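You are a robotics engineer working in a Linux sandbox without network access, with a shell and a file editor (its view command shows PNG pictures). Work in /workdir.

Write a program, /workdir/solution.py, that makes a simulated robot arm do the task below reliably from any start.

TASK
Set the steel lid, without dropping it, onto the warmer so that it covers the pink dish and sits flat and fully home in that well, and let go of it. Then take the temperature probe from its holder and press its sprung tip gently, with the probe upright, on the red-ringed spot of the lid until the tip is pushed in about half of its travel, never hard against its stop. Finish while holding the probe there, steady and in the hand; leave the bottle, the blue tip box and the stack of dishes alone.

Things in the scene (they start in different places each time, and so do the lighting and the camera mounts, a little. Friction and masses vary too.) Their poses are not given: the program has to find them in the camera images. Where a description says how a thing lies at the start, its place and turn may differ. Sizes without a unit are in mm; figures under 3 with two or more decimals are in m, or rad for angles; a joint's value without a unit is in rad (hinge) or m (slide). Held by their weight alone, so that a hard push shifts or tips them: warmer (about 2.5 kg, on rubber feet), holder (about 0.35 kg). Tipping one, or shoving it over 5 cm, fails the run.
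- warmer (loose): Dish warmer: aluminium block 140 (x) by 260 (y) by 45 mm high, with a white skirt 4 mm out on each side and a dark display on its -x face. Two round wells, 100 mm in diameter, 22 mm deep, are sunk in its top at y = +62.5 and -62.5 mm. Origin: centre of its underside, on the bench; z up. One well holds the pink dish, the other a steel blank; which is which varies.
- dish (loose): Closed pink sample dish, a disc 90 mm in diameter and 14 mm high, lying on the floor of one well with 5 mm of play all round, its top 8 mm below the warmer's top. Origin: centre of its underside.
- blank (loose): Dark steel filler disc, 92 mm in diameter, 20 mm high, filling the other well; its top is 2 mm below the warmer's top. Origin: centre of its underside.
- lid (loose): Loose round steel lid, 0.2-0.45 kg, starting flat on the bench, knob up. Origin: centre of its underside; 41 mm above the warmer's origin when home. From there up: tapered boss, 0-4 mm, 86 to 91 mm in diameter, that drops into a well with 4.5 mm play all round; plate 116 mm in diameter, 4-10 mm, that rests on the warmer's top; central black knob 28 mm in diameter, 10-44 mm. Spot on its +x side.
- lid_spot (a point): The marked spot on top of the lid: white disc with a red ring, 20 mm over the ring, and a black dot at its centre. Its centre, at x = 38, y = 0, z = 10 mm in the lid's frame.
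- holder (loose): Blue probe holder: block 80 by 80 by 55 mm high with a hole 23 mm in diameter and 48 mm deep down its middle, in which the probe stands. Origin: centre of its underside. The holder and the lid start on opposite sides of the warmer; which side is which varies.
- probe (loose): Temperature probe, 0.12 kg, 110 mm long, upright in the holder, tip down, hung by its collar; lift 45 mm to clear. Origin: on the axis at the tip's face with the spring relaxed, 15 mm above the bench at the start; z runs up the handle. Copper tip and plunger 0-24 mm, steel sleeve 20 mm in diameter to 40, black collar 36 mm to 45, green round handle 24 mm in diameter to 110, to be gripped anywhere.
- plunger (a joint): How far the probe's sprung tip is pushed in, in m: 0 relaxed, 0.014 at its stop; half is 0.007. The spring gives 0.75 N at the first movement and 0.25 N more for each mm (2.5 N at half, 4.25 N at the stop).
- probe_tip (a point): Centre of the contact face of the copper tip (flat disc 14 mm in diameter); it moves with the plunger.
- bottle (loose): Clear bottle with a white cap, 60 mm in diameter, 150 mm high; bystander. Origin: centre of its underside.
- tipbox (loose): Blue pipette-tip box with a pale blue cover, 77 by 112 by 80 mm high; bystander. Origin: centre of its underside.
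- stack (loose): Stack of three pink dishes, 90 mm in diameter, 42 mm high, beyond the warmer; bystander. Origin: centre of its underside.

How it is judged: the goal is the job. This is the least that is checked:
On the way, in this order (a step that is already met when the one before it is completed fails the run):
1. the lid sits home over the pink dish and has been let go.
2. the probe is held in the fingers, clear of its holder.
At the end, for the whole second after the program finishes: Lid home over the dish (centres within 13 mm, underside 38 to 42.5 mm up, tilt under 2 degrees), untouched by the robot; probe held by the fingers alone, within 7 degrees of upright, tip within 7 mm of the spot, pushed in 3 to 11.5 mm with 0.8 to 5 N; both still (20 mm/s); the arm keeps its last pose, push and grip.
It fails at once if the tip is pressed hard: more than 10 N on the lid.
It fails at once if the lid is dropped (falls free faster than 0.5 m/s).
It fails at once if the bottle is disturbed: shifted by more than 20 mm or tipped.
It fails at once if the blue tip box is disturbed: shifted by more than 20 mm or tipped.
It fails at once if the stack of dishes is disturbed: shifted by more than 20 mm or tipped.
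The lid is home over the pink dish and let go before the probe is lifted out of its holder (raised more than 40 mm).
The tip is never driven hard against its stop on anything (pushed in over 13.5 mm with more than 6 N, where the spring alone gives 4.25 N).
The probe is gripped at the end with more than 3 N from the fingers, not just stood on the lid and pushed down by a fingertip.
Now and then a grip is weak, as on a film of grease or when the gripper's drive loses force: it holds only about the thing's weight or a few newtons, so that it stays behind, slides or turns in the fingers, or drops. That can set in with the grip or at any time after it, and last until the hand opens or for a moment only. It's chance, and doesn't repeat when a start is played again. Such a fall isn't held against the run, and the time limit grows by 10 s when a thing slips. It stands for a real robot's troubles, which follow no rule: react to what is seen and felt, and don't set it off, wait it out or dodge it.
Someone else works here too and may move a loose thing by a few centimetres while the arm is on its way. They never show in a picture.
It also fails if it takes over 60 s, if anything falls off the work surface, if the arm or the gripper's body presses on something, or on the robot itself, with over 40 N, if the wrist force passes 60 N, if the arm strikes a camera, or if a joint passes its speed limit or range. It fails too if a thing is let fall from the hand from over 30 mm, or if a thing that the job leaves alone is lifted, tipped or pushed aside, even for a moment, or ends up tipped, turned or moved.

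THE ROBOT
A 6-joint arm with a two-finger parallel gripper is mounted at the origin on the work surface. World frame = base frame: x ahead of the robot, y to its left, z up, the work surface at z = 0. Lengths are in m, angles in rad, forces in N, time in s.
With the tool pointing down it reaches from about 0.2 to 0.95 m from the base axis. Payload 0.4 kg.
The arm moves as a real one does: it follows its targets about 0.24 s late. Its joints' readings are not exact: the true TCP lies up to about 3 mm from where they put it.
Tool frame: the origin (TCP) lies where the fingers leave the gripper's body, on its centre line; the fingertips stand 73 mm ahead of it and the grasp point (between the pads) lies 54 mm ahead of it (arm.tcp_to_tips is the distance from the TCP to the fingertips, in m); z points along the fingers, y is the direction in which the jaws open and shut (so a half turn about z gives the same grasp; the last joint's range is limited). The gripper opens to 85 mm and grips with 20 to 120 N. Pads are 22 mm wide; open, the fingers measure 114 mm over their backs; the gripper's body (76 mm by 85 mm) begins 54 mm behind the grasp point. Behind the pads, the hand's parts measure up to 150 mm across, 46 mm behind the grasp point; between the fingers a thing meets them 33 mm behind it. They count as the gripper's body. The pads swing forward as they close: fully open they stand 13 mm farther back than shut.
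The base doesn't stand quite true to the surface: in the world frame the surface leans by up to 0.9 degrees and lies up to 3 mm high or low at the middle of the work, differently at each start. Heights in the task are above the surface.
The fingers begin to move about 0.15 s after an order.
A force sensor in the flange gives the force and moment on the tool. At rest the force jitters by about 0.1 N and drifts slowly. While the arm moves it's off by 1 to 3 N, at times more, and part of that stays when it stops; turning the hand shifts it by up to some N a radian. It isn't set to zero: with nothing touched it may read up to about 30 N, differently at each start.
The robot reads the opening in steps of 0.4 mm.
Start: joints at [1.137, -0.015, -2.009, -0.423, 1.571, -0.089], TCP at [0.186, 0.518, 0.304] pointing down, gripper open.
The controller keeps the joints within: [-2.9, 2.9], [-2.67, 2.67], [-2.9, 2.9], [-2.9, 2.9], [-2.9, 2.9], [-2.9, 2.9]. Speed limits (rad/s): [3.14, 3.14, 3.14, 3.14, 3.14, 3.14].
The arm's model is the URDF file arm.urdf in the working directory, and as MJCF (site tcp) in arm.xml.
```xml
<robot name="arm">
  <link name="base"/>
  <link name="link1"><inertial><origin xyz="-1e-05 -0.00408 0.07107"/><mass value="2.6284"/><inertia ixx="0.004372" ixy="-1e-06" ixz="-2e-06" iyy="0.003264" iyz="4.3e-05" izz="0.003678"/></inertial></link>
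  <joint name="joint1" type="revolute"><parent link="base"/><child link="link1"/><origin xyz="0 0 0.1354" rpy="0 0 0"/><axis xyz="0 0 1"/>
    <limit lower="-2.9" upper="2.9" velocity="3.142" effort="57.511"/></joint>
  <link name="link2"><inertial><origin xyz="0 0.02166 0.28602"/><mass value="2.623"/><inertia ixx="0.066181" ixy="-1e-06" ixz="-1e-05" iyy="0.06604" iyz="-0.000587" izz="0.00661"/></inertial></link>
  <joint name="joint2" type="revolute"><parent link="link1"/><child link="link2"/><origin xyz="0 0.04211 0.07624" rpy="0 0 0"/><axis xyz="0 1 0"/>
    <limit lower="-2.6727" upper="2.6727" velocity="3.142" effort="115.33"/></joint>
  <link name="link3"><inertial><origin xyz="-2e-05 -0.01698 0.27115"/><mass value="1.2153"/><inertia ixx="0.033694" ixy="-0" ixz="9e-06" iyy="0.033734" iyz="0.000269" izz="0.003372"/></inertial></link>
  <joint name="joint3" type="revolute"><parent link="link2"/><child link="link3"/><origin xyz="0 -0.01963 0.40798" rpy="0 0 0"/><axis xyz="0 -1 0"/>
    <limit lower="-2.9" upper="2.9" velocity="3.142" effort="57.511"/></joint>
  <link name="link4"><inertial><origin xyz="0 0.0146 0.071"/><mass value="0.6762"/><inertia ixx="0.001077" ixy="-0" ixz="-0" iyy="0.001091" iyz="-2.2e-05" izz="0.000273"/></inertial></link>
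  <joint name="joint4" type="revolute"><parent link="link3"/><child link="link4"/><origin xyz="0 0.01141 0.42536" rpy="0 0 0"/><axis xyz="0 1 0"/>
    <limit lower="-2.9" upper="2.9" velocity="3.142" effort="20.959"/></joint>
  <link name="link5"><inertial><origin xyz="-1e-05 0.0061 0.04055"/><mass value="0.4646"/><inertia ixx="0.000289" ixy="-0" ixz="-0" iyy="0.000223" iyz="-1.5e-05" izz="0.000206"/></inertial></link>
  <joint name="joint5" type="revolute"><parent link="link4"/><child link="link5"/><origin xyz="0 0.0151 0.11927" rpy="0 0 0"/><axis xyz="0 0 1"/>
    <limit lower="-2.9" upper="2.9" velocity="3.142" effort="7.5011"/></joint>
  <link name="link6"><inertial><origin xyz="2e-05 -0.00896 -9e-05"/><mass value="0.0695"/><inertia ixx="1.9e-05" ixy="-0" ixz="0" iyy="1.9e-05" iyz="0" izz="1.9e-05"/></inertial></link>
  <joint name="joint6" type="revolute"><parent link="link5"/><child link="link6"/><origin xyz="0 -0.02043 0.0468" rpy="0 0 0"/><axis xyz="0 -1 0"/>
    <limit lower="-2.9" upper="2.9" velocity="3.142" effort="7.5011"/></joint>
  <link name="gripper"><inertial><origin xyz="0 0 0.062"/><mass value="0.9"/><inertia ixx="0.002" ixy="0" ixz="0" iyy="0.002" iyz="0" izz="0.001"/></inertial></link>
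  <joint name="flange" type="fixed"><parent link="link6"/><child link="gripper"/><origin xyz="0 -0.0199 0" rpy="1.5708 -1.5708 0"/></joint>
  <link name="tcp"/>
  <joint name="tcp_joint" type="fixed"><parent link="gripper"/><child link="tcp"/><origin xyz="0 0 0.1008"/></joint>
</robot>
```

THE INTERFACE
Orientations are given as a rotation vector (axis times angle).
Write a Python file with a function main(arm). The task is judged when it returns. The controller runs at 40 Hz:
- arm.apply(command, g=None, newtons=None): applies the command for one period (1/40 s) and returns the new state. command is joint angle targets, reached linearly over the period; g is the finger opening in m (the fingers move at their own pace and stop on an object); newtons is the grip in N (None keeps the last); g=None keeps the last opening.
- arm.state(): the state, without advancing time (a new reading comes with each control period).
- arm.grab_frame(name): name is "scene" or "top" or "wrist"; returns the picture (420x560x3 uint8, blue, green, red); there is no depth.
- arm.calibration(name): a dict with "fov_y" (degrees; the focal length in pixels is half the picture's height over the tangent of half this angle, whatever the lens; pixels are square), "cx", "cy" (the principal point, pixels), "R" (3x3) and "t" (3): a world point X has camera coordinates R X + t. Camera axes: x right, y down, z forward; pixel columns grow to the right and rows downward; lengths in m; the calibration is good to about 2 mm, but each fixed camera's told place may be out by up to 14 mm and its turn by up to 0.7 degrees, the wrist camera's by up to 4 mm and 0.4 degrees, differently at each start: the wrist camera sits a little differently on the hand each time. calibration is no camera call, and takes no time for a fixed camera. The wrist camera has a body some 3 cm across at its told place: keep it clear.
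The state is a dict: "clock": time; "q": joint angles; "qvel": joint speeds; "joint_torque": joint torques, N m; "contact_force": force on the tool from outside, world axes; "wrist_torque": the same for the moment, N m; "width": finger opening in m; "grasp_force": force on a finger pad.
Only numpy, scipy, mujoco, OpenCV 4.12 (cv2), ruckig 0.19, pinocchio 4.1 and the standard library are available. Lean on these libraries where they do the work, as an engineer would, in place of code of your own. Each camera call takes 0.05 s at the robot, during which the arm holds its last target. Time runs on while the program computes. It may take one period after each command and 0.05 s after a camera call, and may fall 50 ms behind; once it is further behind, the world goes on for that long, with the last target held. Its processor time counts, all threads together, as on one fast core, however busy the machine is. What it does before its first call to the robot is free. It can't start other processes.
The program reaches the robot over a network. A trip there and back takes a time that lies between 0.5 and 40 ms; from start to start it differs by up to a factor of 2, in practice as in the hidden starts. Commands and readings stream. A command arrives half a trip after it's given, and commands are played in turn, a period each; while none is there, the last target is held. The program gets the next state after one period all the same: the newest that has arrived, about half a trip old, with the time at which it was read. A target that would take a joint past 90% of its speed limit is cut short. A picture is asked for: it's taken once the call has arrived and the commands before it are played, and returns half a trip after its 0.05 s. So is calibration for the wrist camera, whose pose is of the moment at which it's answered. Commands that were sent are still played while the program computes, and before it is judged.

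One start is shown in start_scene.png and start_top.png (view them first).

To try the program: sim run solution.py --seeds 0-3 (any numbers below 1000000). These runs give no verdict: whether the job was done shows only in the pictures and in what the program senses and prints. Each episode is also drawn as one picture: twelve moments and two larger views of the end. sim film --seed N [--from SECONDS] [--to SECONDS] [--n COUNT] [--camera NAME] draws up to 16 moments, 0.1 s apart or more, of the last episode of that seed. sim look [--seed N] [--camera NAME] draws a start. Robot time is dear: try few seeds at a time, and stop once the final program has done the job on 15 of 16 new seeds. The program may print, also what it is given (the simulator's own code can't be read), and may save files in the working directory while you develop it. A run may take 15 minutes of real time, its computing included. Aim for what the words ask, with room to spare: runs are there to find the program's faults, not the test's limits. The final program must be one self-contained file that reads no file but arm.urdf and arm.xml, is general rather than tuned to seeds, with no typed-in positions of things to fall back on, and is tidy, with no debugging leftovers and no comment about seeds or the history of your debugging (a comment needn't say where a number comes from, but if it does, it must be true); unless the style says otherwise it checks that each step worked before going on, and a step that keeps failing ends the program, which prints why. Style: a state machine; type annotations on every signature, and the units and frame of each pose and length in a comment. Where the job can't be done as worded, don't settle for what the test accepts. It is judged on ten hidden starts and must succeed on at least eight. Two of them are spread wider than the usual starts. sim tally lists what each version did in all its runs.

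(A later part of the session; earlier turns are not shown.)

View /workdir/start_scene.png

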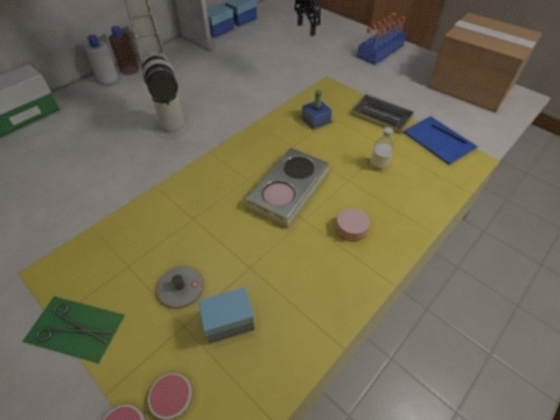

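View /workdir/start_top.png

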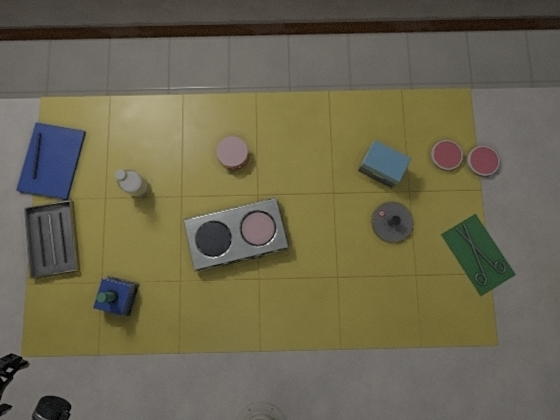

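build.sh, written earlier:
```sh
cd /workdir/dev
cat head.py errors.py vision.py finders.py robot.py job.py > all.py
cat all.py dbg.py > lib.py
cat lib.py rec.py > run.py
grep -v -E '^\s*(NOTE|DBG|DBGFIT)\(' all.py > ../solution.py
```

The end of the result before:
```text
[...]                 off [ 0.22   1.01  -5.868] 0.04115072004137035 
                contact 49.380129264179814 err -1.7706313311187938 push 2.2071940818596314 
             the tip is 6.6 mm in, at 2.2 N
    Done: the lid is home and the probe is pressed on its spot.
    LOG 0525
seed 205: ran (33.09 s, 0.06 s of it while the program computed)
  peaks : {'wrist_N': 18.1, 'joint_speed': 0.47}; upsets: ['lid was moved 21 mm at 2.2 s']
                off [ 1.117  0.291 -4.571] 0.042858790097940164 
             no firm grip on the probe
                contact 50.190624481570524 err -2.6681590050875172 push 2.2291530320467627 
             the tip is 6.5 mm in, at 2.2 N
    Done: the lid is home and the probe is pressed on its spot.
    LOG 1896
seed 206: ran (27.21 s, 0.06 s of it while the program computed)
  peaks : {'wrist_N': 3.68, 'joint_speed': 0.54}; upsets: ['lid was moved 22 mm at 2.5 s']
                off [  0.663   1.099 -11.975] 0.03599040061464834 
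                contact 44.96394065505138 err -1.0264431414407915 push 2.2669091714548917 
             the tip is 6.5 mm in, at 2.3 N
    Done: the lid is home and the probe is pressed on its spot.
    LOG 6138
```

```bash
cd /workdir; awk '/^seed/{p=0} /^seed (107|201|202|205|206): ran/{p=1} p' dev/out1.txt | grep -v Layout | cut -c1-150 | head -210; cat > dev/t8.py <<'E'
from ld import *
ims=[]
for tag in sys.argv[1:]:
    G=Log(tag); F=G.L['F']
    for i in (-2,-1):
        ims.append(cv2.resize(F[i][1][185:275,262:352],None,fx=4,fy=4,interpolation=cv2.INTER_CUBIC)); cv2.putText(ims[-1],tag,(5,20),0,.6,(0,0,255),2)
    # contact truth
    S=[s for s in G.L['S'] if F[-2][2]['clock']+.4<s['clock']]; g=np.array([s['grasp_force'] for s in S]); z=np.array([fk(s['q'])[0][2] for s in S])
    k=np.argmax(g-np.median(g[:15])>.0025); print(tag,'depth by pad-force step %.1f'%((z[k]-z[-1])*1e3),'max %.1f'%((z[k]-z.min())*1e3))
    S=G.L['S']; g=np.array([s['grasp_force'] for s in S]); t=np.array([s['clock'] for s in S])
    for i in range(1,len(S)):
        if g[i-1]>60 and g[i]<=60 and S[i]['width']<.03 and not any(s['g'] for s in S[max(0,i-14):i+1]):
            j=i-1
            while g[j]>20: j-=1
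            print('   weak at %.2f, %.2f s after grip, to %.1f N'%(t[i],t[i]-t[j],g[min(i+8,len(g)-1)]))
sheet(ims,4,'dev/m0.png')
E
python dev/t8.py 2393 5075 3959 6291 8606 0525 1896 6138
```

View /workdir/dev/m0.png

```text
seed 107: ran (31.86 s, 0.1 s of it while the program computed)
  peaks (forces smoothed over 0.04 s; joint_speed as a share of its limit): {'wrist_N': 7.95, 'joint_speed': 0.36}
  printed:
      0.0 s  SURVEY
      0.0 s  FIND_LID
                lid [462.307 216.607  -5.422] [ 0.007 -0.001] 0.96 0.67 f1.00
      1.9 s  GRASP_LID
                lid [461.771 215.271  -5.267] [0.012 0.   ] 0.82 0.74 f0.97
                held lid None 0.0 0.0 
             the lid is not in the hand as it should be
      6.6 s  FIND_LID
                lid [461.276 214.944  -5.633] [0.006 0.002] 0.96 0.67 f1.00
      8.2 s  GRASP_LID
                lid [460.722 213.983  -5.25 ] [0.012 0.   ] 0.82 0.74 f0.94
                held lid [ 1.035 -1.688  0.861] 68.88522505760193 0.02628 f0.70
     12.2 s  CARRY_LID
                held lid [-0.633 -0.531 -0.961] 69.00853872299194 0.02628 f0.59 f0.59 f0.50 f0.36
                well [550. -92.  45.] [550.  -78.5  45. ] [551.92  -77.573  45.111] 0.41 f0.65
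                blank [536.277  46.03   45.508] 0.12458907523469528 0.6 f0.74
     14.0 s  SEAT_LID
                blank [536.432  45.93   45.061] 0.83 f0.93
                touch [ 1.281  0.06  -3.632] 69.84090685844421 
     17.9 s  CHECK_LID
                blank [536.559  46.902  45.428] 0.89 f1.00
                lid [554.042 -75.57   35.652] [ 0.005 -0.002] 0.44 0.73 f0.22 f0.91
                off [ 2.123  2.003 -9.458] 0.03747862747611791 
                spot [558.065 -37.404  47.479] 0.03837787717305361 0.038580304064144415 0.94 f1.00
     19.5 s  FIND_PROBE
                probe [ 389.201 -281.199    5.817] [-2.799  0.801 -5.661] [ 0. -0.] 0.79 f0.98
     21.0 s  GRASP_PROBE
                probe [ 389.078 -282.024    9.284] [-2.124 -0.826  3.467] [-0.  0.] 0.76 f0.96
                hold [ -0.745   2.134 139.452] [ 0.003 -0.001] [ 0.349 -1.502  2.884] f1.00
                slip [ 0.115  0.195 -0.043] [ 0.003 -0.001] 68.55385422706604 0.022680000000000002 f1.00
     24.6 s  AIM_PROBE
                slip [-0.65  -0.185 -0.732] [ 0.008 -0.003] 68.53176355361938 0.022680000000000002 f1.00
                blank [536.779  46.653  44.871] 0.87 f0.96
                spot [558.07  -38.216  47.479] 0.93 f1.00
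     26.8 s  PRESS
                slip [ 0.148  0.144 -0.006] [ 0.007 -0.002] 68.53060841560364 0.022680000000000002 f1.00
                blank [536.657  46.308  44.543] 0.73 f0.96
                contact 45.73874280598436 err -1.7398735771243443 push 3.2589289483857224 
                slip [-0.336 -0.038  0.041] [ 0.01  -0.003] 68.54254961013794 0.022680000000000002 f0.98
             the tip is 6.6 mm in, at 3.3 N
    Done: the lid is home and the probe is pressed on its spot.
    LOG 2393
seed 201: ran (32.51 s, 0.06 s of it while the program computed)
  peaks (forces smoothed over 0.04 s; joint_speed as a share of its limit): {'wrist_N': 7.24, 'joint_speed': 0.31}
  printed:
      0.0 s  SURVEY
      0.0 s  FIND_LID
                lid [356.688 276.631  -5.022] [ 0.004 -0.002] 0.96 0.56 f1.00
      1.8 s  GRASP_LID
                lid [356.757 276.988  -4.559] [ 0.006 -0.004] 0.9 0.75 f0.91
                held lid None 0.0 0.0 
             the lid is not in the hand as it should be
      6.6 s  FIND_LID
                lid [354.551 273.595  -5.942] [0.002 0.002] 0.93 0.58 f1.00
      8.2 s  GRASP_LID
                lid [354.934 274.302  -4.461] [ 0.009 -0.004] 0.9 0.76 f0.94
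                held lid [ 0.396  0.604 -0.021] 68.9292311668396 0.02628 f0.78
     12.4 s  CARRY_LID
                held lid [-0.354 -0.066 -0.195] 68.99351477622986 0.02628 f0.73
                well [566. -40.  45.] [567.5 -44.5  45. ] [567.734 -44.589  43.626] 0.48 f0.65
                blank [ 573.455 -169.634   40.968] 0.12517593122816392 0.47 f0.51
     14.3 s  SEAT_LID
                blank [ 573.397 -169.874   40.277] 0.6 f0.62
                touch [ 1.113 -0.011 -3.691] 69.98189449310303 
     18.1 s  CHECK_LID
                blank [ 573.097 -169.766   40.178] 0.98 f0.93
                lid [569.107 -44.731  35.213] [ 0.01  -0.003] 0.43 0.6 f0.25 f0.84
                off [ 1.372 -0.141 -8.413] 0.03593541869821289 
                spot [607.637 -45.94   45.935] 0.03854895028902109 0.036090709959490756 0.89 f1.00
     19.7 s  FIND_PROBE
                probe [ 400.128 -302.069    4.766] [-1.872 -0.069 -5.17 ] [0.    0.001] 0.75 f0.79 f0.79
     21.2 s  GRASP_PROBE
                probe [ 398.596 -302.621    2.72 ] [-3.533 -0.552 -2.046] [ 0.    -0.001] 0.7 f1.00
                hold [  0.043   0.004 140.081] [0.001 0.002] [ 0.324 -0.726  2.362] f0.92
                slip [ 0.314 -0.281  0.096] [-0.002  0.003] 68.50196957588196 0.022680000000000002 f0.94
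     24.9 s  AIM_PROBE
                slip [ 0.102 -0.196 -0.1  ] [-0.004  0.007] 68.5474705696106 0.022680000000000002 f0.79 f0.79
                blank [ 573.165 -169.738   39.832] 1.07 f0.96
                spot [607.204 -45.757  45.935] 0.9 f1.00
     27.2 s  PRESS
                slip [-0.064  0.156  0.035] [-0.004  0.005] 68.54747772216797 0.022680000000000002 f0.83
                blank [ 573.137 -169.829   39.81 ] 0.88 f0.88
                contact 45.24649148339273 err -0.6889159935776004 push 2.139740519109373 
                slip [0.428 0.64  0.343] [-0.007 -0.009] 68.6285126209259 0.022680000000000002 f0.83
             the tip is 8.2 mm in, at 2.1 N
    Done: the lid is home and the probe is pressed on its spot.
    LOG 3959
seed 202: ran (31.48 s, 0.17 s of it while the program computed)
  peaks (forces smoothed over 0.04 s; joint_speed as a share of its limit): {'wrist_N': 8.66, 'joint_speed': 0.56}
  printed:
      0.0 s  SURVEY
      0.0 s  FIND_LID
                lid [ 436.462 -411.419   -6.301] [ 0.007 -0.002] 0.96 0.48 f0.98
      3.0 s  GRASP_LID
                lid [ 435.669 -411.766   -5.945] [0.007 0.002] 0.91 0.54 f0.89
                held lid [0.615 1.13  0.005] 68.91122102737427 0.02628 f0.77
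      7.1 s  CARRY_LID
                held lid [-0.265 -0.199 -0.061] 68.96238327026367 0.02628 f0.72
                well [442. -64.  45.] [433.  -59.5  45. ] [434.442 -59.152  44.989] 0.34 f0.51
                blank [422.538  65.041  43.846] 0.12476297013223779 0.68 f0.85
      8.9 s  SEAT_LID
                blank [423.097  64.704  44.126] 0.85 f0.93
                touch [ 1.102 -0.096 -4.375] 69.98676180839539 
     12.6 s  CHECK_LID
                blank [422.64   65.416  44.164] 0.88 f0.92
                lid [437.263 -59.493  40.046] [0.003 0.002] 0.43 0.44 f0.19 f0.67 f0.69 f0.23 f0.67 f0.17 f0.44 f0.36 f0.28 f0.20
                off [ 2.821 -0.341 -4.943] 0.03661378436365635 
                spot [398.369 -58.433  49.946] 0.038908045434400185 0.03994598532111756 0.81 f1.00
     14.2 s  FIND_PROBE
                probe [402.186 406.328   5.671] [-1.814  0.328 -8.275] [ 0. -0.] 0.8 f1.00
     16.2 s  GRASP_PROBE
                probe [401.928 405.823   6.315] [-2.258 -0.505  0.643] [ 0.    -0.001] 0.78 f1.00
                hold [  0.148  -0.625 139.799] [ 0.002 -0.   ] [0.607 0.644 2.522] f0.98
                slip [ 0.012 -0.235 -0.092] [0.003 0.005] 68.49111557006836 0.022680000000000002 f0.98
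     19.7 s  AIM_PROBE
                slip [0.46  0.107 0.18 ] [-0.005  0.005] 68.53958129882812 0.022680000000000002 f0.92
                blank [422.398  65.474  43.733] 0.86 f0.97
                spot [398.35  -58.354  49.946] 0.85 f1.00
     22.4 s  PRESS
                slip [0.236 0.3   0.221] [-0.007 -0.002] 68.50709795951843 0.022680000000000002 f0.98
                blank [422.623  65.308  43.733] 0.96 f0.90
                contact 43.35679675701407 err -6.589190806475561 push 2.681972587972351 
                slip [0.047 0.135 0.006] [-0.008 -0.003] 68.5181450843811 0.022680000000000002 f0.96
             the lid was not at the height for which the tip was aimed
     27.0 s  PRESS
                slip [ 0.006 -0.198 -0.068] [-0.007 -0.   ] 68.56930375099182 0.022680000000000002 f0.98
                blank [422.616  65.14   44.02 ] 0.98 f0.90
                contact 43.31013394717301 err -0.046662809841058195 push 3.3210240160977786 
                slip [0.046 0.026 0.054] [-0.008 -0.   ] 68.53291153907776 0.022680000000000002 f0.96
             the tip is 6.6 mm in, at 3.3 N
    Done: the lid is home and the probe is pressed on its spot.
    LOG 6291
seed 205: ran (33.09 s, 0.06 s of it while the program computed)
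  peaks (forces smoothed over 0.04 s; joint_speed as a share of its limit): {'wrist_N': 18.1, 'joint_speed': 0.47}; upsets: ['lid was moved 21 mm at 2
  printed:
      0.0 s  SURVEY
      0.0 s  FIND_LID
                lid [ 566.693 -383.182    0.138] [-0.002  0.003] 0.96 0.55 f0.95
      3.0 s  GRASP_LID
                lid [ 566.467 -383.472    0.047] [-0.002  0.001] 0.91 0.49 f0.84
                held lid [-0.251  1.519 -0.795] 68.94286751747131 0.02628 f0.84
      7.0 s  CARRY_LID
                held lid [0.328 0.04  0.446] 68.99336099624634 0.02628 f0.70
                well [610. 108.  45.] [611.5 105.   45. ] [610.333 105.744  47.339] 0.39 f0.51
                blank [591.152 -17.755  46.719] 0.12498019497561226 0.47 f0.64
      9.2 s  SEAT_LID
                blank [590.845 -18.326  45.854] 0.36 f0.47
                touch [ 0.993  0.121 -0.48 ] 69.62842583656311 
     12.7 s  CHECK_LID
                blank [590.782 -17.727  46.225] 0.84 f0.94
                lid [611.449 106.035  42.767] [-0.001  0.002] 0.42 0.59 f0.22 f0.77 f0.77 f0.23 f0.72 f0.22
                off [ 1.117  0.291 -4.571] 0.042858790097940164 
                spot [647.354  95.429  52.859] 0.03743836786322964 0.0427428890045899 0.92 f1.00
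     14.3 s  FIND_PROBE
                probe [383.924 300.146   9.766] [-2.076  0.146 -7.093] [ 0. -0.] 0.8 f0.96
     15.9 s  GRASP_PROBE
                probe [383.613 300.086  10.15 ] [-2.311 -0.061  0.384] [ 0.    -0.001] 0.79 f1.00
                hold [  0.202  -1.103 139.457] [ 0.002 -0.   ] [0.825 0.83  2.871] f0.96
                slip [ 2.561 -0.654 -7.044] [-0.025  0.005] 68.46467614173889 0.022680000000000002 f0.50 f0.94
             no firm grip on the probe
     20.5 s  FIND_PROBE
                probe [385.837 300.752   9.116] [-1.776 -1.334 -7.743] [0.    0.001] 0.79 f1.00
     22.0 s  GRASP_PROBE
                probe [385.348 301.838   9.945] [-2.489 -0.914  0.829] [ 0.    -0.001] 0.79 f1.00
                hold [  0.253  -1.012 139.346] [ 0.002 -0.   ] [0.888 0.684 2.969] f0.98
                slip [ 0.082 -0.161 -0.245] [0.003 0.002] 68.47577333450317 0.022680000000000002 f0.98
     25.6 s  AIM_PROBE
                slip [-0.049 -0.168 -0.068] [0.001 0.005] 68.55984807014465 0.022680000000000002 f1.00
                blank [590.97  -17.415  46.694] 0.77 f0.92
                spot [647.161  95.626  52.859] 0.92 f1.00
     27.9 s  PRESS
                slip [ 0.202 -0.102  0.073] [-0.002  0.007] 68.55381488800049 0.022680000000000002 f1.00
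                blank [590.501 -18.68   45.403] 0.58 f0.71
                contact 50.190624481570524 err -2.6681590050875172 push 2.2291530320467627 
                slip [-0.041  0.102  0.052] [-0.001  0.005] 68.57828378677368 0.022680000000000002 f0.96
             the tip is 6.5 mm in, at 2.2 N
    Done: the lid is home and the probe is pressed on its spot.
    LOG 1896
seed 206: ran (27.21 s, 0.06 s of it while the program computed)
  peaks (forces smoothed over 0.04 s; joint_speed as a share of its limit): {'wrist_N': 3.68, 'joint_speed': 0.54}; upsets: ['lid was moved 22 mm at 2
  printed:
      0.0 s  SURVEY
      0.0 s  FIND_LID
                lid [ 444.709 -362.52    -7.792] [-0.    -0.002] 0.81 0.52 f1.00
      3.0 s  GRASP_LID
                lid [ 443.729 -363.416   -7.471] [-0.001  0.   ] 0.78 0.25 f0.94
                held lid [ 0.585 -0.369  1.78 ] 69.05612971284427 0.02628 f0.66 f0.66 f0.62 f0.22
      7.1 s  CARRY_LID
                held lid [-1.105 -0.444 -1.221] 69.13354237738531 0.02628 f0.64 f0.67 f0.58 f0.34
                well [ 562. -124.   45.] [ 566.5 -122.5   45. ] [ 568.632 -122.876   47.79 ] 0.49 f0.46
                blank [579.484   1.166  43.01 ] 0.12451577726850606 0.53 f0.76
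      8.7 s  SEAT_LID
                blank [579.641   0.803  42.673] 0.69 f0.88
                touch [ 0.132 -0.009 -7.799] 69.36737954994896 
     12.6 s  CHECK_LID
                blank [579.529   1.168  43.34 ] 0.78 f0.94
                lid [ 569.296 -121.778   35.814] [0.01  0.001] 0.41 0.5 f0.14 f0.88
                off [  0.663   1.099 -11.975] 0.03599040061464834 
                spot [556.099 -85.892  45.99 ] 0.038235095437000606 0.037411900118146234 0.85 f1.00
     14.2 s  FIND_PROBE
                probe [519.09  353.165   3.417] [-2.91  -0.835 -6.573] [0. 0.] 0.74 f0.92
     16.1 s  GRASP_PROBE
                probe [519.218 352.432   6.442] [-1.872 -0.733  3.024] [-0.  0.] 0.72 f0.83
                hold [  0.194   0.829 141.252] [ 0.    -0.002] [ 0.309 -0.129  1.126] f0.83
                slip [ 1.981  0.254 -0.103] [-0.022 -0.001] 68.4577739238739 0.022680000000000002 f0.94
     19.7 s  AIM_PROBE
                slip [-2.678  0.047  0.096] [ 0.009 -0.001] 68.49178433418274 0.022680000000000002 f0.54 f0.54
2393 depth by pad-force step 6.8 max 6.8
   weak at 4.86, 0.30 s after grip, to 8.0 N
5075 depth by pad-force step 6.8 max 6.8
3959 depth by pad-force step 8.4 max 8.4
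   weak at 4.83, 0.25 s after grip, to 11.5 N
6291 depth by pad-force step 15.6 max 15.6
8606 depth by pad-force step 7.0 max 7.0
0525 depth by pad-force step 6.5 max 6.5
1896 depth by pad-force step 6.5 max 6.5
   weak at 18.60, 0.28 s after grip, to 9.7 N
6138 depth by pad-force step 6.3 max 6.3
```

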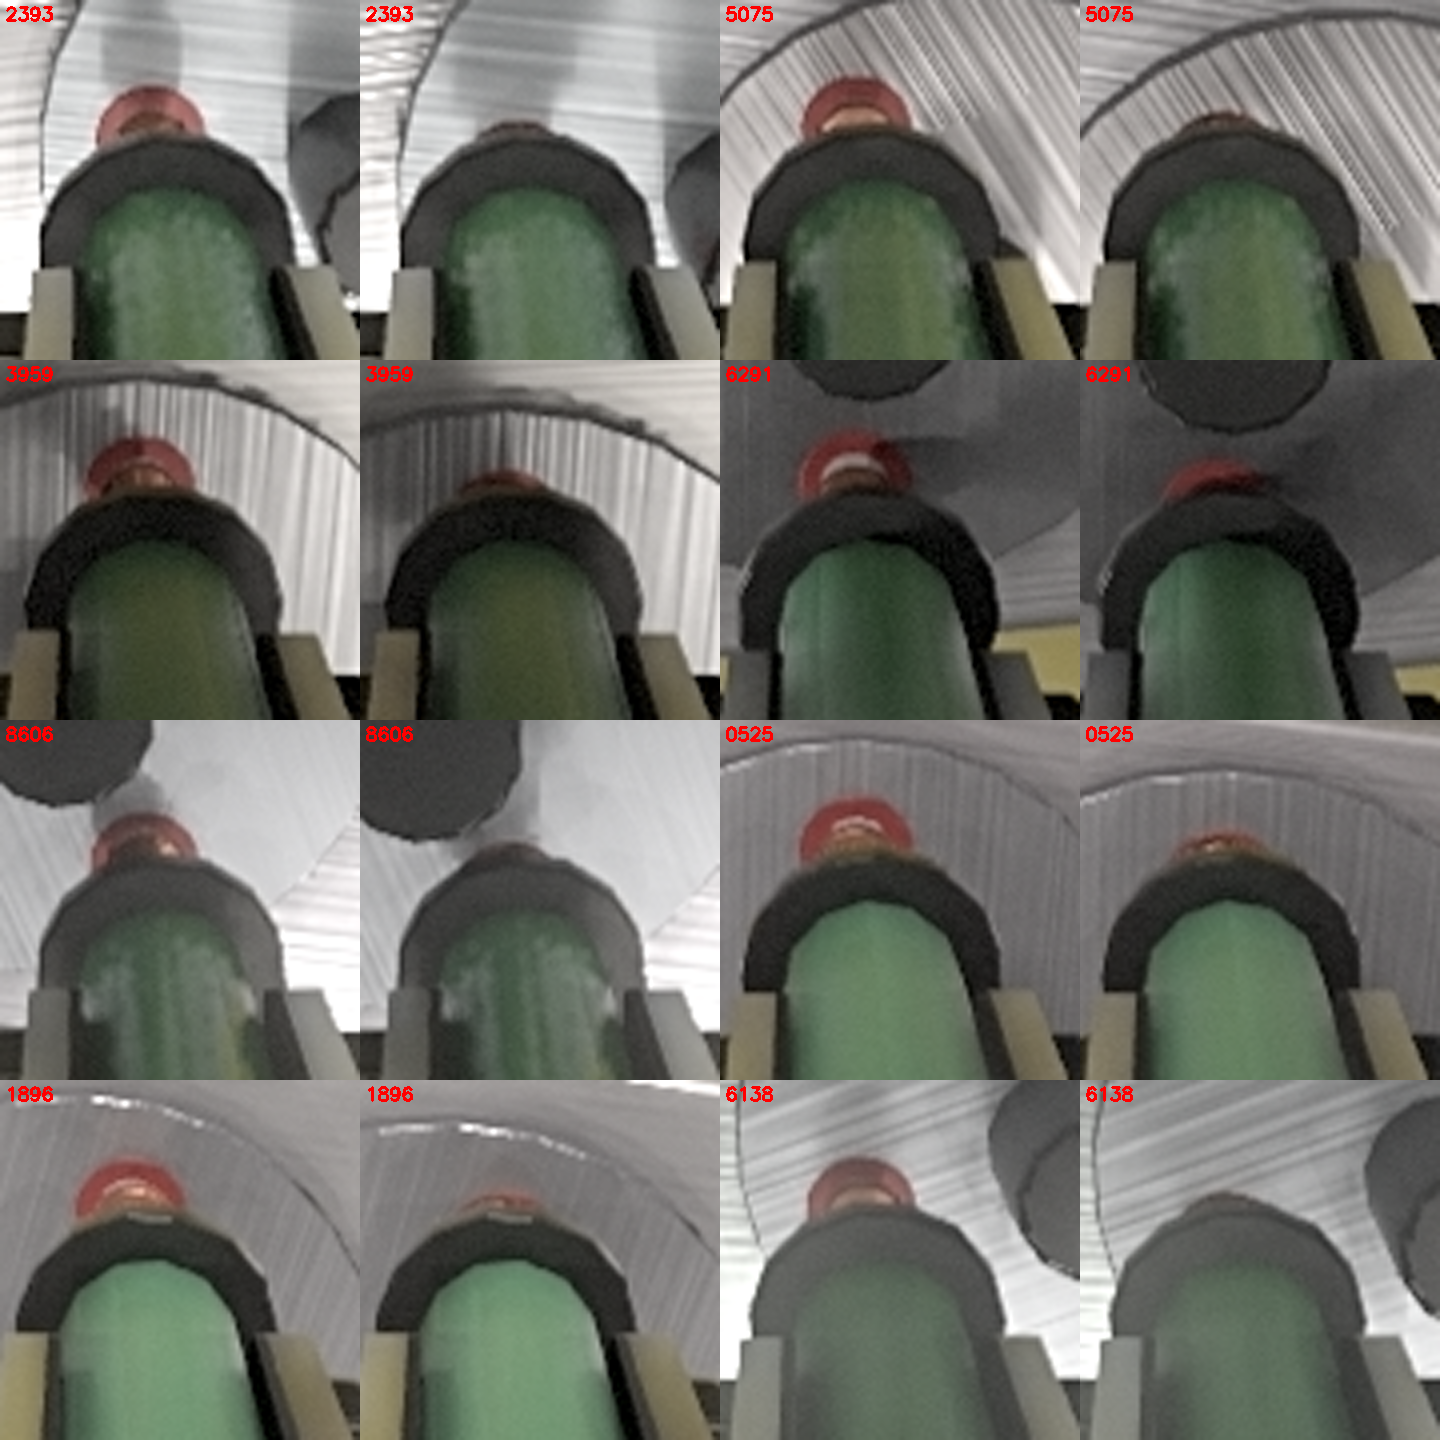

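```bash
cd /workdir; cat > dev/t9.py <<'E'
from ld import *
import re
txt=open('dev/out1.txt').read().split('\nseed ')
ims=[]
for b in txt:
    m=re.search(r'LOG (\d+)',b)
    if not m: continue
    G=Log(m.group(1)); F=G.L['F']; num=lambda s:np.array(s.split(),float)/1e3
    well=num(re.search(r'well \[.*?\] \[.*?\] \[(.*?)\]',b).group(1)); felt=float(re.search(r'off \[.*?\] (\S+)',b).group(1)); lid=well+num(re.search(r'off \[(.*?)\]',b).group(1))
    blank=num(re.search(r'blank \[(.*?)\]',b).group(1))
    t0=float(re.search(r'(\S+) s  SEAT',b).group(1)); i=int(np.argmin([abs(f[2]['clock']-t0) for f in F])); v,t=G.V(i)
    d,ds=fit_shift(v,arc(.045,count=72),np.r_[well[:2],felt-.004],1e-5,redness,6.)
    r,rs=fit_shift(v,arc(.05,count=72),np.r_[well[:2],blank[2]],1e-5,darkness,5.)
    r2,rs=fit_shift(v,arc(.0506,count=72),np.r_[well[:2],.045],.002,darkness,5.)
    print(m.group(1),'z: rim %.1f blank %.1f'%((well[2]-felt-.004)*1e3,(blank[2]-felt-.004)*1e3),'vs dish: free',(well-d)[:2]*1e3,'pinned',(r-d)[:2]*1e3,'r2',(r2-d)*1e3,'lid',(lid-d)[:2]*1e3,round(ds,2))
    t0=float(re.search(r'(\S+) s  PRESS',b).group(1)); i=int(np.argmin([abs(f[2]['clock']-t0) for f in F])); v,t=G.V(i)
    ih=num(re.findall(r'hold \[(.*?)\]',b)[-1]); e=Pose(t.point(ih),turn(np.arctan2(t.rot[1,0],t.rot[0,0])*UP)); p=locate_probe(v,e,.088,IN_FINGERS); FITS.clear()
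    tip,s=fit_shift(v,arc(.007,v.bearing(p.p),1.0,16),p.p,1e-5,redness,5.); print('      tip',(tip-p.p)*1e3,s); G.show(262,170,90,4); ims+=G.ims
sheet(ims,4,'dev/m0.png')
E
python dev/t9.py
```

View /workdir/dev/m0.png

```text
2393 z: rim 3.6 blank 4.0 vs dish: free [ 0.095 -0.017] pinned [ 0.101 -0.1  ] r2 [-0.203 -0.111  9.56 ] lid [2.218 1.986] 0.57
      tip [1.557 0.242 0.   ] 1.0
5075 z: rim 2.1 blank 2.2 vs dish: free [-0.086 -0.365] pinned [-0.016 -0.378] r2 [-0.262 -0.328  7.879] lid [1.888 1.304] 0.58
      tip [1.18  0.343 0.   ] 1.0
3959 z: rim 3.7 blank 1.0 vs dish: free [-0.453  0.317] pinned [0.133 0.615] r2 [-0.629  0.538 10.207] lid [0.919 0.176] 0.46
      tip [0.908 0.763 0.   ] 1.0
6291 z: rim 4.4 blank 3.2 vs dish: free [-0.039 -0.218] pinned [ 0.021 -0.144] r2 [-0.659 -0.103 10.773] lid [ 2.782 -0.559] 0.46
      tip [0.411 0.287 0.   ] 1.0
8606 z: rim 3.5 blank 3.4 vs dish: free [0.153 0.635] pinned [-0.03   0.554] r2 [-0.464  0.301  9.894] lid [2.91  0.728] 0.58
      tip [ 3.205  0.466 -0.   ] 1.0
0525 z: rim -1.6 blank -0.2 vs dish: free [1.33  1.735] pinned [-0.017  0.031] r2 [-0.878  0.05   7.905] lid [1.55  2.745] 0.26
      tip [ 1.221  0.225 -0.   ] 1.0
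1896 z: rim 0.5 blank -0.1 vs dish: free [ 0.616 -0.152] pinned [ 0.749 -0.096] r2 [ 0.311 -0.112  6.317] lid [1.733 0.139] 0.51
      tip [1.234 0.479 0.   ] 1.0
6138 z: rim 7.8 blank 3.0 vs dish: free [-0.857  0.163] pinned [0.057 0.018] r2 [-0.489 -0.37  10.958] lid [-0.194  1.262] 0.65
      tip [1.958 0.921 0.   ] 1.0
```

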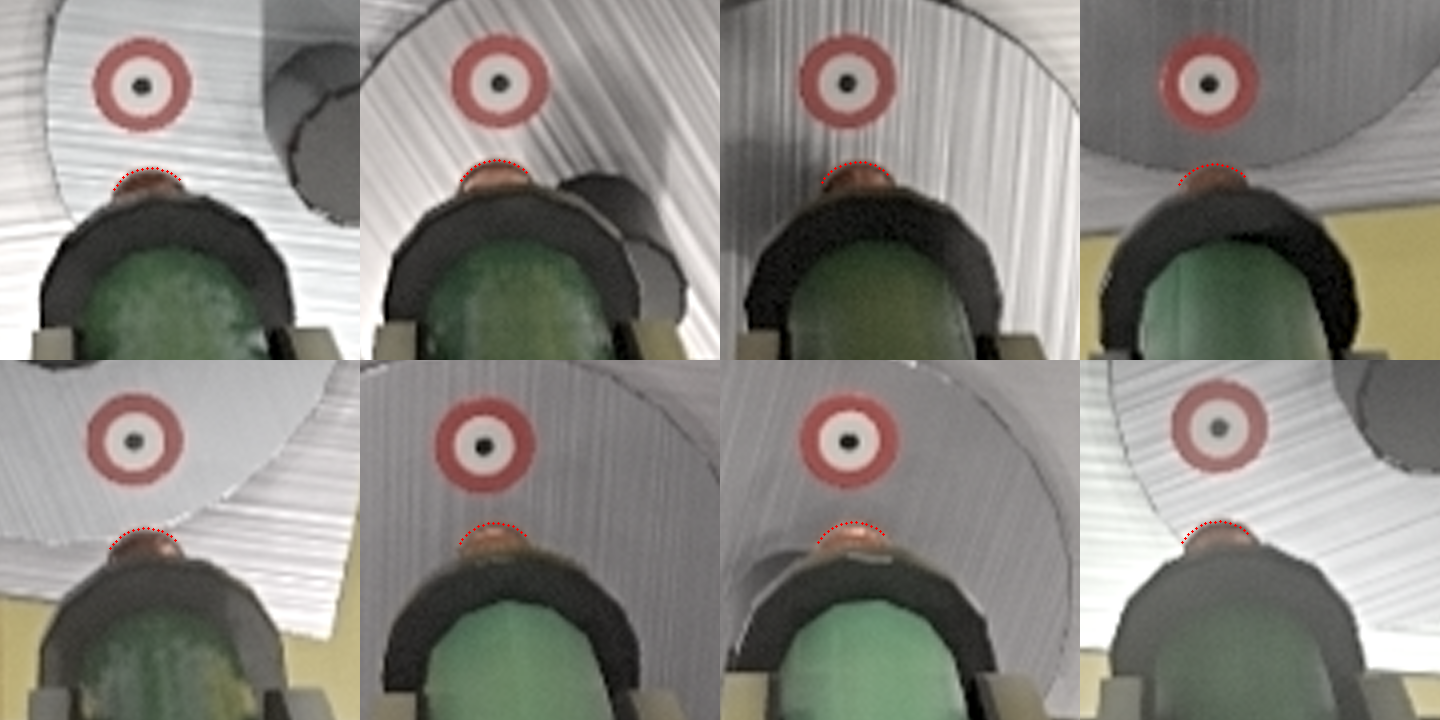

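```bash
cd /workdir; python - <<'E'
import sys; sys.path.insert(0,'dev')
from sub import *
sub('dev/head.py',("PROBE_LENGTH, PROBE_REST","TIP_RADIUS = 0.007\nPROBE_LENGTH, PROBE_REST"))
sub('dev/finders.py',('''def locate_rim(view: View, rough: Array, least: float) -> Array | None:
    """Centre (world, m) of a well's rim, if at least the share `least` of it is seen."""
    centre, support = fit_shift(view, arc(WELL_RADIUS, count=72), rough, 0.004, darkness, 5.0)
    return centre if support >= least else None
''','''def locate_rim(view: View, rough: Array, height_spread: float, least: float) -> Array | None:
    """Centre (world, m) of a well's rim, if at least the share `least` of it is seen."""
    centre, support = fit_shift(view, arc(WELL_RADIUS, count=72), rough, height_spread, darkness, 5.0)
    return centre if support >= least else None
'''),("locate_rim(view, rough, 0.4)","locate_rim(view, rough, 0.004, 0.4)"),
('''def locate_fallen_probe''','''def tip_error(view: View, expected: Array) -> Array:
    """Level world vector (m) from where the copper tip is `expected` to where it is, if it shows."""
    edge = arc(TIP_RADIUS, view.bearing(expected), 1.0, 16)
    tip, support = fit_shift(view, edge, expected, 1e-5, redness, 6.0)
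    return (tip - expected) * (1, 1, 0) * (support > 0.7)


def locate_fallen_probe'''))
cut('dev/job.py',"        well = locate_rim(view, rough, 0.3)","        return State.SEAT_LID",'''        moved_blank = layout.blank + (rough - layout.well) * (1, 1, 0)
        blank = locate_blank(view, moved_blank)
        if blank is None:
            layout.blank, well = moved_blank, locate_rim(view, rough, 0.004, 0.3)
        else:       # more of its rim shows, so it gives the better height
            layout.blank, well = blank, locate_rim(view, np.r_[rough[:2], blank[2]], 0.0005, 0.25)
        NOTE('well',layout.well*1e3,rough*1e3,None if well is None else well*1e3)
        layout.well = rough if well is None else well
        if well is None or (well - tool.p) @ heading(self.yaw) < STAND_OFF - 0.02:
            raise Retry("too little of the well is in view")
        NOTE('blank',layout.blank*1e3,gap(layout.blank,well))
''')
sub('dev/job.py',("home - 0.009 * UP","home - 0.012 * UP"),("abs(felt_height - seen_height) < 0.003","abs(felt_height - seen_height) < 0.005"),
("            robot.touch(grasp, 0.05, 3.0)\n","""            raised = robot.pose.point(self.probe_in_hand.p)[2] - self.probe.p[2]
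            robot.touch(robot.target.shifted(-raised * UP), 0.03, 3.0)
"""),
("        moved, self.spot = gap(spot, self.spot), spot\n","""        moved = gap(spot, self.spot)
        self.spot = spot - tip_error(view, tool.point(self.probe_in_hand.p))
        NOTE('tip error',(spot-self.spot)*1e3)
"""),
("    spot: Array             # world, m","    spot: Array             # where the probe's origin must go to be on the spot: world, m"),
('''        if self.probe_slip(view, tool) > 0.0015 or not robot.grips(2 * HANDLE_RADIUS):
            raise Retry("the probe slips in the fingers", State.REGRIP_PROBE)
''','''        if self.probe_slip(view, tool) > 0.0015 or not robot.grips(2 * HANDLE_RADIUS):
            raise Retry("the probe slips in the fingers", State.REGRIP_PROBE)
        if self.grip_height() > HANDLE_GRIP + 0.014:
            raise Retry("the probe has slid down to the fingertips", State.REGRIP_PROBE)
'''),
('''        pivot = expected.inverse().point(tool.point(GRASP_DEPTH * UP))[2]
''',''),("locate_probe(view, expected, pivot, freedom)","locate_probe(view, expected, self.grip_height(), freedom)"),
('''    def check_probe_held''','''    def grip_height(self) -> float:
        """How far (m) up the held probe's axis the grasp point is."""
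        return float(self.probe_in_hand.inverse().point(GRASP_DEPTH * UP)[2])

    def check_probe_held'''),
('''        grasp_point = tool.point(GRASP_DEPTH * UP)
        robot.move(robot.target.shifted((self.probe.p[2] + HANDLE_GRIP - grasp_point[2]) * UP), 0.1)
''','''        robot.move(robot.target.shifted((HANDLE_GRIP - self.grip_height()) * UP), 0.1)
'''))
E
cat > dev/drop2.py <<'E'

# development only: open the fingers for a moment near the warmer's edge, and again in the press
_tick=Robot.tick; _D=dict(job=None,st=None,n=0,did=set(),t0=0)
def _wrap(name):
    f=getattr(Job,name)
    def g(self):
        _D.update(job=self,st=name,t0=self.robot.state['clock'])
        try: return f(self)
        finally: _D['st']=None
    setattr(Job,name,g)
_wrap('carry_lid'); _wrap('press')
def tick(self,opening=None):
    j=_D['job']; st=_D['st']
    if st and st not in _D['did']:
        k=int(abs(j.layout.tipbox[0])*250)%3
        if (st=='carry_lid' and off_warmer(*self.pose.p[:2],j.layout.well,j.layout.blank)<(.075,.085,.095)[k]) or (st=='press' and self.state['clock']-_D['t0']>(.1,1.7,3.)[k]):
            _D['did'].add(st); _D['n']=1; print('FORCED DROP',st,k,self.state['clock'])
    if _D['n']:
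        if _D['n']==1: opening=self.state['width']+.004
        if _D['n']==6: opening=0.0; _D['n']=-1
        _D['n']+=1
    _tick(self,opening)
Robot.tick=tick
E
sh dev/build.sh; cat dev/lib.py dev/drop2.py dev/rec.py > dev/rundrop.py; sim run dev/rundrop.py --seeds 300-303 > dev/out2.txt; grep -v -E 'Layout|blank \[' dev/out2.txt | cut -c1-160
```

```text
seed 300: ran (39.76 s, 0.12 s of it while the program computed)
  peaks (forces smoothed over 0.04 s; joint_speed as a share of its limit): {'wrist_N': 7.37, 'joint_speed': 0.35}; upsets: ['lid was moved 15 mm at 1.2 s']
  printed:
      0.0 s  SURVEY
      0.0 s  FIND_LID
                lid [446.248 214.658  -3.839] [ 0.004 -0.002] 0.92 0.46 f1.00
      1.9 s  GRASP_LID
                lid [446.21  214.787  -2.759] [ 0.003 -0.001] 0.84 0.47 f0.89
                held lid [ 0.193 -3.028  0.292] 68.92478942871094 0.02628 f0.81
      5.9 s  CARRY_LID
    FORCED DROP carry_lid 1 6.4
                held lid None 0.0 0.0 
             the lid is not in the hand as it should be
      7.9 s  FIND_LID
                lid [451.464 177.011  -4.003] [ 0.002 -0.002] 0.82 0.44 f0.94
             the lid is too far to one side to be measured well
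      9.4 s  FIND_LID
                lid [453.001 177.345  -3.991] [ 0.002 -0.002] 0.89 0.45 f1.00
     10.7 s  GRASP_LID
                lid [452.81  177.098  -2.757] [ 0.004 -0.001] 0.82 0.46 f0.92
                held lid [ 0.364 -2.961  0.289] 68.92090559005737 0.02628 f0.81
     14.8 s  CARRY_LID
                held lid [-0.678  0.312 -0.82 ] 68.98279666900635 0.02628 f0.67 f0.66 f0.66 f0.53
                well [622. 156.  45.] [620.5 153.   45. ] [622.162 153.736  46.819] 0.31 0.32 f0.62 f0.57
     16.2 s  SEAT_LID
                touch [ 1.35   0.287 -2.953] 69.84021663665771 
     19.9 s  CHECK_LID
                lid [624.042 153.924  37.576] [-0.003  0.   ] 0.42 0.45 f0.23 f0.77 f0.78 f0.20 f0.77 f0.17
                off [ 1.879  0.187 -9.242] 0.039865427246186275 
                spot [587.768 167.08   49.865] 0.03858523046264091 0.040126800406286446 0.82 f1.00
     21.4 s  FIND_PROBE
                probe [ 459.322 -227.442    8.636] [-0.678 -1.442 -5.23 ] [0.    0.001] 0.7 f0.98
     23.2 s  GRASP_PROBE
                probe [ 459.056 -227.671   10.113] [-2.266 -0.23   1.477] [-0.     0.001] 0.76 f0.94
                hold [ -0.85    3.044 141.106] [ 0.001 -0.   ] [-0.625 -3.328  1.209] f0.90
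                slip [ 2.99  -0.311 -0.385] [-0.033  0.003] 68.40594291687012 0.022680000000000002 f0.77 f0.77
     26.8 s  AIM_PROBE
                slip [-1.418  0.242  0.369] [-0.017  0.004] 68.47230792045593 0.022680000000000002 f0.44 f0.46
                spot [588.076 166.952  49.865] 0.94 f1.00
                tip error [0.155 0.343 0.   ] f1.00
     29.3 s  PRESS
                slip [-1.694 -0.083  0.152] [0.001 0.004] 68.47277283668518 0.022680000000000002 f0.56 f0.56
    FORCED DROP press 1 31.0333
                contact 56.42682319572606 err 6.561391852828717 push 2.6999912771882784 
                slip [-2.54   0.088 -6.194] [0.028 0.004] 68.44909429550171 0.022680000000000002 f0.00 f0.46
             the probe slips in the fingers
     32.5 s  REGRIP_PROBE
                slip [ 1.845 -0.007 -0.158] [0.011 0.006] 68.52383494377136 0.022680000000000002 f0.48 f0.48
                hold [ -2.347   2.956 142.313] [ 0.    -0.001] [ 0.341 -0.236 -0.328] f0.69 f0.69
     34.9 s  PRESS
                slip [-0.353 -0.218  0.064] [0.006 0.004] 68.43594074249268 0.022680000000000002 f0.62 f0.62
                contact 49.35961604698699 err -0.5058152959103515 push 2.7534138491626727 
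                slip [ 0.359  0.038 -0.024] [-0.     0.003] 68.45237374305725 0.022680000000000002 f0.69 f0.69
             the tip is 6.7 mm in, at 2.8 N
    Done: the lid is home and the probe is pressed on its spot.
    LOG 1341
seed 301: ran (39.5 s, 0.13 s of it while the program computed)
  peaks (forces smoothed over 0.04 s; joint_speed as a share of its limit): {'wrist_N': 7.39, 'joint_speed': 0.49}; upsets: ['lid was moved 23 mm at 1.9 s']
  printed:
      0.0 s  SURVEY
      0.0 s  FIND_LID
                lid [ 507.734 -230.693   -0.952] [0.003 0.   ] 0.96 0.24 f0.77 f0.16 f0.17 f0.81
      2.8 s  GRASP_LID
                lid [ 506.863 -232.369   -4.171] [0.011 0.005] 0.92 0.22 f0.83
                held lid [ 0.399  0.31  -0.879] 68.82875919342041 0.02628 f0.78
      7.0 s  CARRY_LID
    FORCED DROP carry_lid 1 7.0
             the lid has fallen
      8.1 s  FIND_LID
                lid [ 508.244 -207.753   -4.99 ] [0.008 0.001] 0.93 0.38 f0.83
      9.7 s  GRASP_LID
                lid [ 507.876 -208.566   -4.185] [0.008 0.003] 0.86 0.22 f0.81
                held lid [ 0.315  0.081 -0.952] 68.83211016654968 0.02628 f0.84
     13.8 s  CARRY_LID
                held lid [-0.498 -0.019 -0.384] 68.94561052322388 0.02628 f0.61 f0.61 f0.50 f0.38
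                well [598.   8.  45.] [595.   27.5  45. ] [597.253  28.055  40.803] 0.36 0.21 f0.74 f0.53
     15.3 s  SEAT_LID
                touch [ 1.1    0.114 -1.521] 69.72460627555847 
     18.9 s  CHECK_LID
                lid [598.47   29.556  33.487] [ 0.007 -0.002] 0.44 0.27 f0.16 f0.84
                off [ 1.216  1.501 -7.315] 0.035281855535911275 
                spot [559.957  31.659  45.282] 0.03857005688940507 0.035067496744180714 0.87 f1.00
     20.5 s  FIND_PROBE
                probe [471.985 241.716  11.112] [-0.015 -2.284  1.831] [-0. -0.] 0.64 f0.77 f0.79
     21.9 s  GRASP_PROBE
                probe [468.466 240.53    3.597] [-3.52  -1.187 -7.515] [0. 0.] 0.63 f0.96
                hold [ -1.147   1.255 139.879] [ 0.002 -0.001] [-0.653 -1.108  2.479] f0.90
                slip [ 1.726  0.23  -0.157] [-0.017 -0.001] 68.4804117679596 0.022680000000000002 f0.94
     25.7 s  AIM_PROBE
                slip [-1.258  0.655  0.012] [-0.004 -0.007] 68.55853915214539 0.022680000000000002 f0.62 f0.62
                spot [560.353  31.457  45.282] 0.9 f1.00
                tip error [1.109 0.206 0.   ] f0.94
     27.8 s  PRESS
                slip [ 0.22   0.491 -0.105] [-0.007 -0.014] 68.57569456100464 0.022680000000000002 f0.69 f0.69
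    FORCED DROP press 1 29.525
                contact 50.90853125033935 err 5.626621381456219 push 2.5669624518512872 
                slip [ -0.542   0.269 -10.498] [ 0.002 -0.013] 68.52868795394897 0.022680000000000002 f0.27 f0.71
             the probe slips in the fingers
     31.9 s  REGRIP_PROBE
                slip [-0.286  0.011  0.004] [ 0.005 -0.015] 68.51749777793884 0.022680000000000002 f0.75 f0.75
                hold [ -2.147   0.821 145.932] [0.    0.001] [-0.043 -2.153 -3.804] f0.77 f0.77
     34.2 s  PRESS
                slip [0.266 1.162 0.066] [-0.002 -0.015] 68.42310905456543 0.022680000000000002 f0.75 f0.75
                contact 41.31952835880112 err -3.9623815100820123 push 2.7574553571389373 
                slip [ 0.702  0.724 -0.033] [-0.011 -0.023] 68.4423315525055 0.022680000000000002 f0.67 f0.67
             the tip is 6.6 mm in, at 2.8 N
    Done: the lid is home and the probe is pressed on its spot.
    LOG 5208
seed 302: stopped at 70.00 s: out of time (70.0 s, 0.12 s of it while the program computed)
  peaks (forces smoothed over 0.04 s; joint_speed as a share of its limit): {'wrist_N': 27.91, 'joint_speed': 0.58}; upsets: ['lid was moved 35 mm at 1.1 s']
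  printed:
      0.0 s  SURVEY
      0.0 s  FIND_LID
                lid [509.557 399.617  -1.721] [ 0.006 -0.003] 0.94 0.32 f0.94
      1.9 s  GRASP_LID
                lid [509.924 399.207  -1.405] [ 0.005 -0.001] 0.81 0.43 f0.92
                held lid [ 0.84  -0.746 -0.114] 69.00865316390991 0.02628 f0.84
      6.3 s  CARRY_LID
    FORCED DROP carry_lid 0 7.4
             the lid has fallen
      8.5 s  FIND_LID
                lid [547.187  57.879  43.207] [ 0.003 -0.006] 0.4 0.33 f0.17 f0.27 f0.92
     10.3 s  GRASP_LID
                lid [546.786  57.396  42.965] [ 0.    -0.005] 0.32 0.2 f0.89
                held lid None 0.0 0.01548 
             the lid is not in the hand as it should be
     14.6 s  FIND_LID
                lid [545.991  55.768  41.833] [0.329 0.277] 0.41 0.3 f0.20 f0.28 f0.28 f0.22 f0.30 f0.36 f0.42 f0.80 f0.78 f0.44
     16.2 s  GRASP_LID
                lid [542.876  54.53   43.897] [ 0.002 -0.005] 0.36 0.26 f0.86
                held lid [ 2.386 -0.466 -1.496] 68.99546384811401 0.02628 f0.53 f0.61 f0.62 f0.36
     20.8 s  CARRY_LID
                held lid [-0.497 -0.556 -0.048] 69.0863299369812 0.02628 f0.66 f0.66 f0.62 f0.30
                well [610. -84.  45.] [592. -75.  45.] [593.853 -75.84   46.852] 0.27 0.63 f0.82 f0.50
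     22.1 s  SEAT_LID
                touch [ 1.162 -0.152 -3.617] 69.97296810150146 
     25.7 s  CHECK_LID
                lid [595.785 -75.73   37.968] [-0.002  0.002] 0.41 0.2 f0.16 f0.84
                off [ 1.932  0.11  -8.884] 0.039234905182003996 
                spot [557.493 -79.188  49.235] 0.03844810160432362 0.04041719211946889 0.55 f1.00
     27.3 s  FIND_PROBE
                probe [ 348.82  -296.977   10.939] [-1.18  -0.977 -2.296] [ 0. -0.] 0.67 f0.88
     28.8 s  GRASP_PROBE
                probe [ 349.632 -296.959   12.736] [-1.189  0.018  1.797] [-0.    -0.001] 0.66 f0.94
                hold [ -0.706   0.748 142.743] [0.001 0.001] [-0.442 -1.218 -0.375] f0.90
                slip [-0.844  1.485  0.027] [ 0.011 -0.014] 68.49099040031433 0.022680000000000002 f0.77 f0.69
     32.4 s  AIM_PROBE
                slip [-2.444 -0.022  0.513] [ 0.038 -0.017] 68.58711004257202 0.022680000000000002 f0.52 f0.52
                spot [557.789 -79.056  49.235] 0.84 f1.00
                tip error [ 3.793 -1.685  0.   ] f1.00
     34.7 s  PRESS
    FORCED DROP press 0 34.7583
             the probe has fallen
     36.3 s  FIND_FALLEN_PROBE
                fallen [439.038 -44.183  64.235] [ 0.71   0.699 -0.092] 
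                fallen [400.852 -40.242  13.235] [ 0.707  0.701 -0.092] 
                fallen [401.131 -39.868  13.235] [ 0.699  0.709 -0.092] 
     40.7 s  SHIFT_FALLEN_PROBE
                grip at 0.07 0.0 0.0 
                floor [ 0.027 -0.058  2.245] 
     51.9 s  FIND_FALLEN_PROBE
                fallen [335.173   5.412  13.235] [ 0.045  0.995 -0.092] 
                fallen [335.33    5.769  13.235] [ 0.036  0.995 -0.092] 
     55.6 s  RAISE_FALLEN_PROBE
                floor [-0.072  0.166  3.093] 
                hold [ 56.956   1.255 118.376] [-0.769 -0.001] [ 0.069  1.875 -4.297] f0.62 f0.73
     62.9 s  AIM_PROBE
                slip [-0.     0.     0.255] [-0.001  0.   ] 68.89587163925171 0.0216 f0.52 f0.52
                spot [561.631 -68.671  49.235] 0.9 f0.88
                tip error [ 1.521 -3.666  0.   ] f1.00
             the spot has moved
     66.7 s  AIM_PROBE
                slip [-0.    -0.    -0.063] [ 0. -0.] 68.89562845230103 0.0216 f0.56 f0.56
                spot [561.495 -68.991  49.235] 0.92 f1.00
                tip error [ 1.534 -3.418  0.   ] f1.00
     67.5 s  PRESS
                slip [ 0.   -0.   -0.09] [-0. -0.] 68.89504194259644 0.0216 f0.50 f0.50
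    LOG 9010
seed 303: ran (44.2 s, 0.07 s of it while the program computed)
  peaks (forces smoothed over 0.04 s; joint_speed as a share of its limit): {'wrist_N': 9.46, 'joint_speed': 0.34}
  printed:
      0.0 s  SURVEY
      0.0 s  FIND_LID
                lid [541.525 202.024  -4.837] [-0.002  0.003] 0.96 0.62 f0.97
      2.1 s  GRASP_LID
                lid [540.57  201.306  -3.284] [ 0.01  -0.001] 0.87 0.51 f0.83
                held lid [ 0.366 -2.57  -1.531] 69.04892921447754 0.02628 f0.92
      6.2 s  CARRY_LID
    FORCED DROP carry_lid 1 7.0667
             the lid has fallen
      8.2 s  FIND_LID
                lid [439.678 -31.261  43.223] [ 0.001 -0.003] 0.4 0.5 f0.14 f0.12 f0.89
     10.0 s  GRASP_LID
                lid [438.423 -31.54   42.285] [ 0.008 -0.001] 0.35 0.48 f0.78 f0.78 f0.23 f0.84
                held lid [-0.096 -2.576 -0.635] 68.91865968704224 0.02628 f0.69 f0.70
     13.9 s  CARRY_LID
                held lid [ 0.125 -0.007  0.494] 69.07044768333435 0.02628 f0.70
                well [ 414. -188.   45.] [ 408.  -186.5   45. ] [ 409.152 -187.182   45.321] 0.39 0.79 f0.85 f0.61
     15.3 s  SEAT_LID
                touch [ 1.048 -0.61  -1.987] 70.10289788246155 
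     18.9 s  CHECK_LID
                lid [ 411.659 -187.87    37.741] [-0.007  0.004] 0.43 0.6 f0.20 f0.83
                off [ 2.507 -0.687 -7.58 ] 0.03933446151046675 
                spot [ 414.116 -149.211   49.334] 0.03873660250119806 0.039467481761900104 0.9 f1.00
     20.5 s  FIND_PROBE
                probe [ 442.175 -367.792    7.503] [-3.825  0.208 -5.831] [0.    0.001] 0.78 f1.00
     21.9 s  GRASP_PROBE
                probe [ 441.763 -368.114    8.998] [-4.412 -0.323  1.495] [ 0.    -0.001] 0.78 f0.98
             no firm grip on the probe
     25.2 s  FIND_PROBE
                probe [ 442.926 -370.752    8.019] [-2.837 -2.637 -5.315] [0. 0.] f0.96 0.79 f1.00
     26.8 s  GRASP_PROBE
                probe [ 442.211 -369.851    9.245] [-4.715 -1.099  1.226] [ 0.    -0.001] 0.77 f0.98
                hold [ -1.713   3.204 140.68 ] [ 0.005 -0.002] [ 0.435 -1.635  1.663] f0.96
                slip [ 0.005  0.07  -0.064] [0.006 0.001] 68.47533345222473 0.022680000000000002 f0.98
     31.8 s  AIM_PROBE
                slip [-0.031 -0.144  0.028] [0.005 0.001] 68.56690764427185 0.022680000000000002 f0.90
                spot [ 413.705 -149.56    49.334] 0.89 f1.00
                tip error [1.031 0.577 0.   ] f1.00
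     33.9 s  PRESS
                slip [-0.049  0.109  0.131] [0.007 0.003] 68.56710076332092 0.022680000000000002 f0.96
    FORCED DROP press 1 35.5917
                contact 56.54236564946691 err 7.207900392653579 push 2.97896088004434 
                slip [-0.429  0.428 -6.921] [ 0.011 -0.   ] 68.41856718063354 0.022680000000000002 f0.50 f0.94
             the probe slips in the fingers
     37.0 s  REGRIP_PROBE
                slip [-0.004 -0.06   0.043] [ 0.012 -0.002] 68.4174120426178 0.022680000000000002 f0.92
                hold [ -2.683   3.074 144.623] [ 0.001 -0.   ] [ 0.473 -0.637 -2.44 ] f0.98
     39.2 s  PRESS
                slip [-0.057  0.053 -0.098] [ 0.002 -0.001] 68.4556782245636 0.022680000000000002 f0.98
                contact 46.546106859636865 err -2.788358397176463 push 3.0557734172982842 
                slip [0.081 0.18  0.027] [-0.    -0.004] 68.4675657749176 0.022680000000000002 f0.98
             the tip is 6.6 mm in, at 3.1 N
    Done: the lid is home and the probe is pressed on its spot.
    LOG 0733
seed 300 drawn, picture: /workdir/pics/film_32_300.png
seed 301 drawn, picture: /workdir/pics/film_32_301.png
seed 302 drawn, picture: /workdir/pics/film_32_302.png
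seed 303 drawn, picture: /workdir/pics/film_32_303.png
4 run
```

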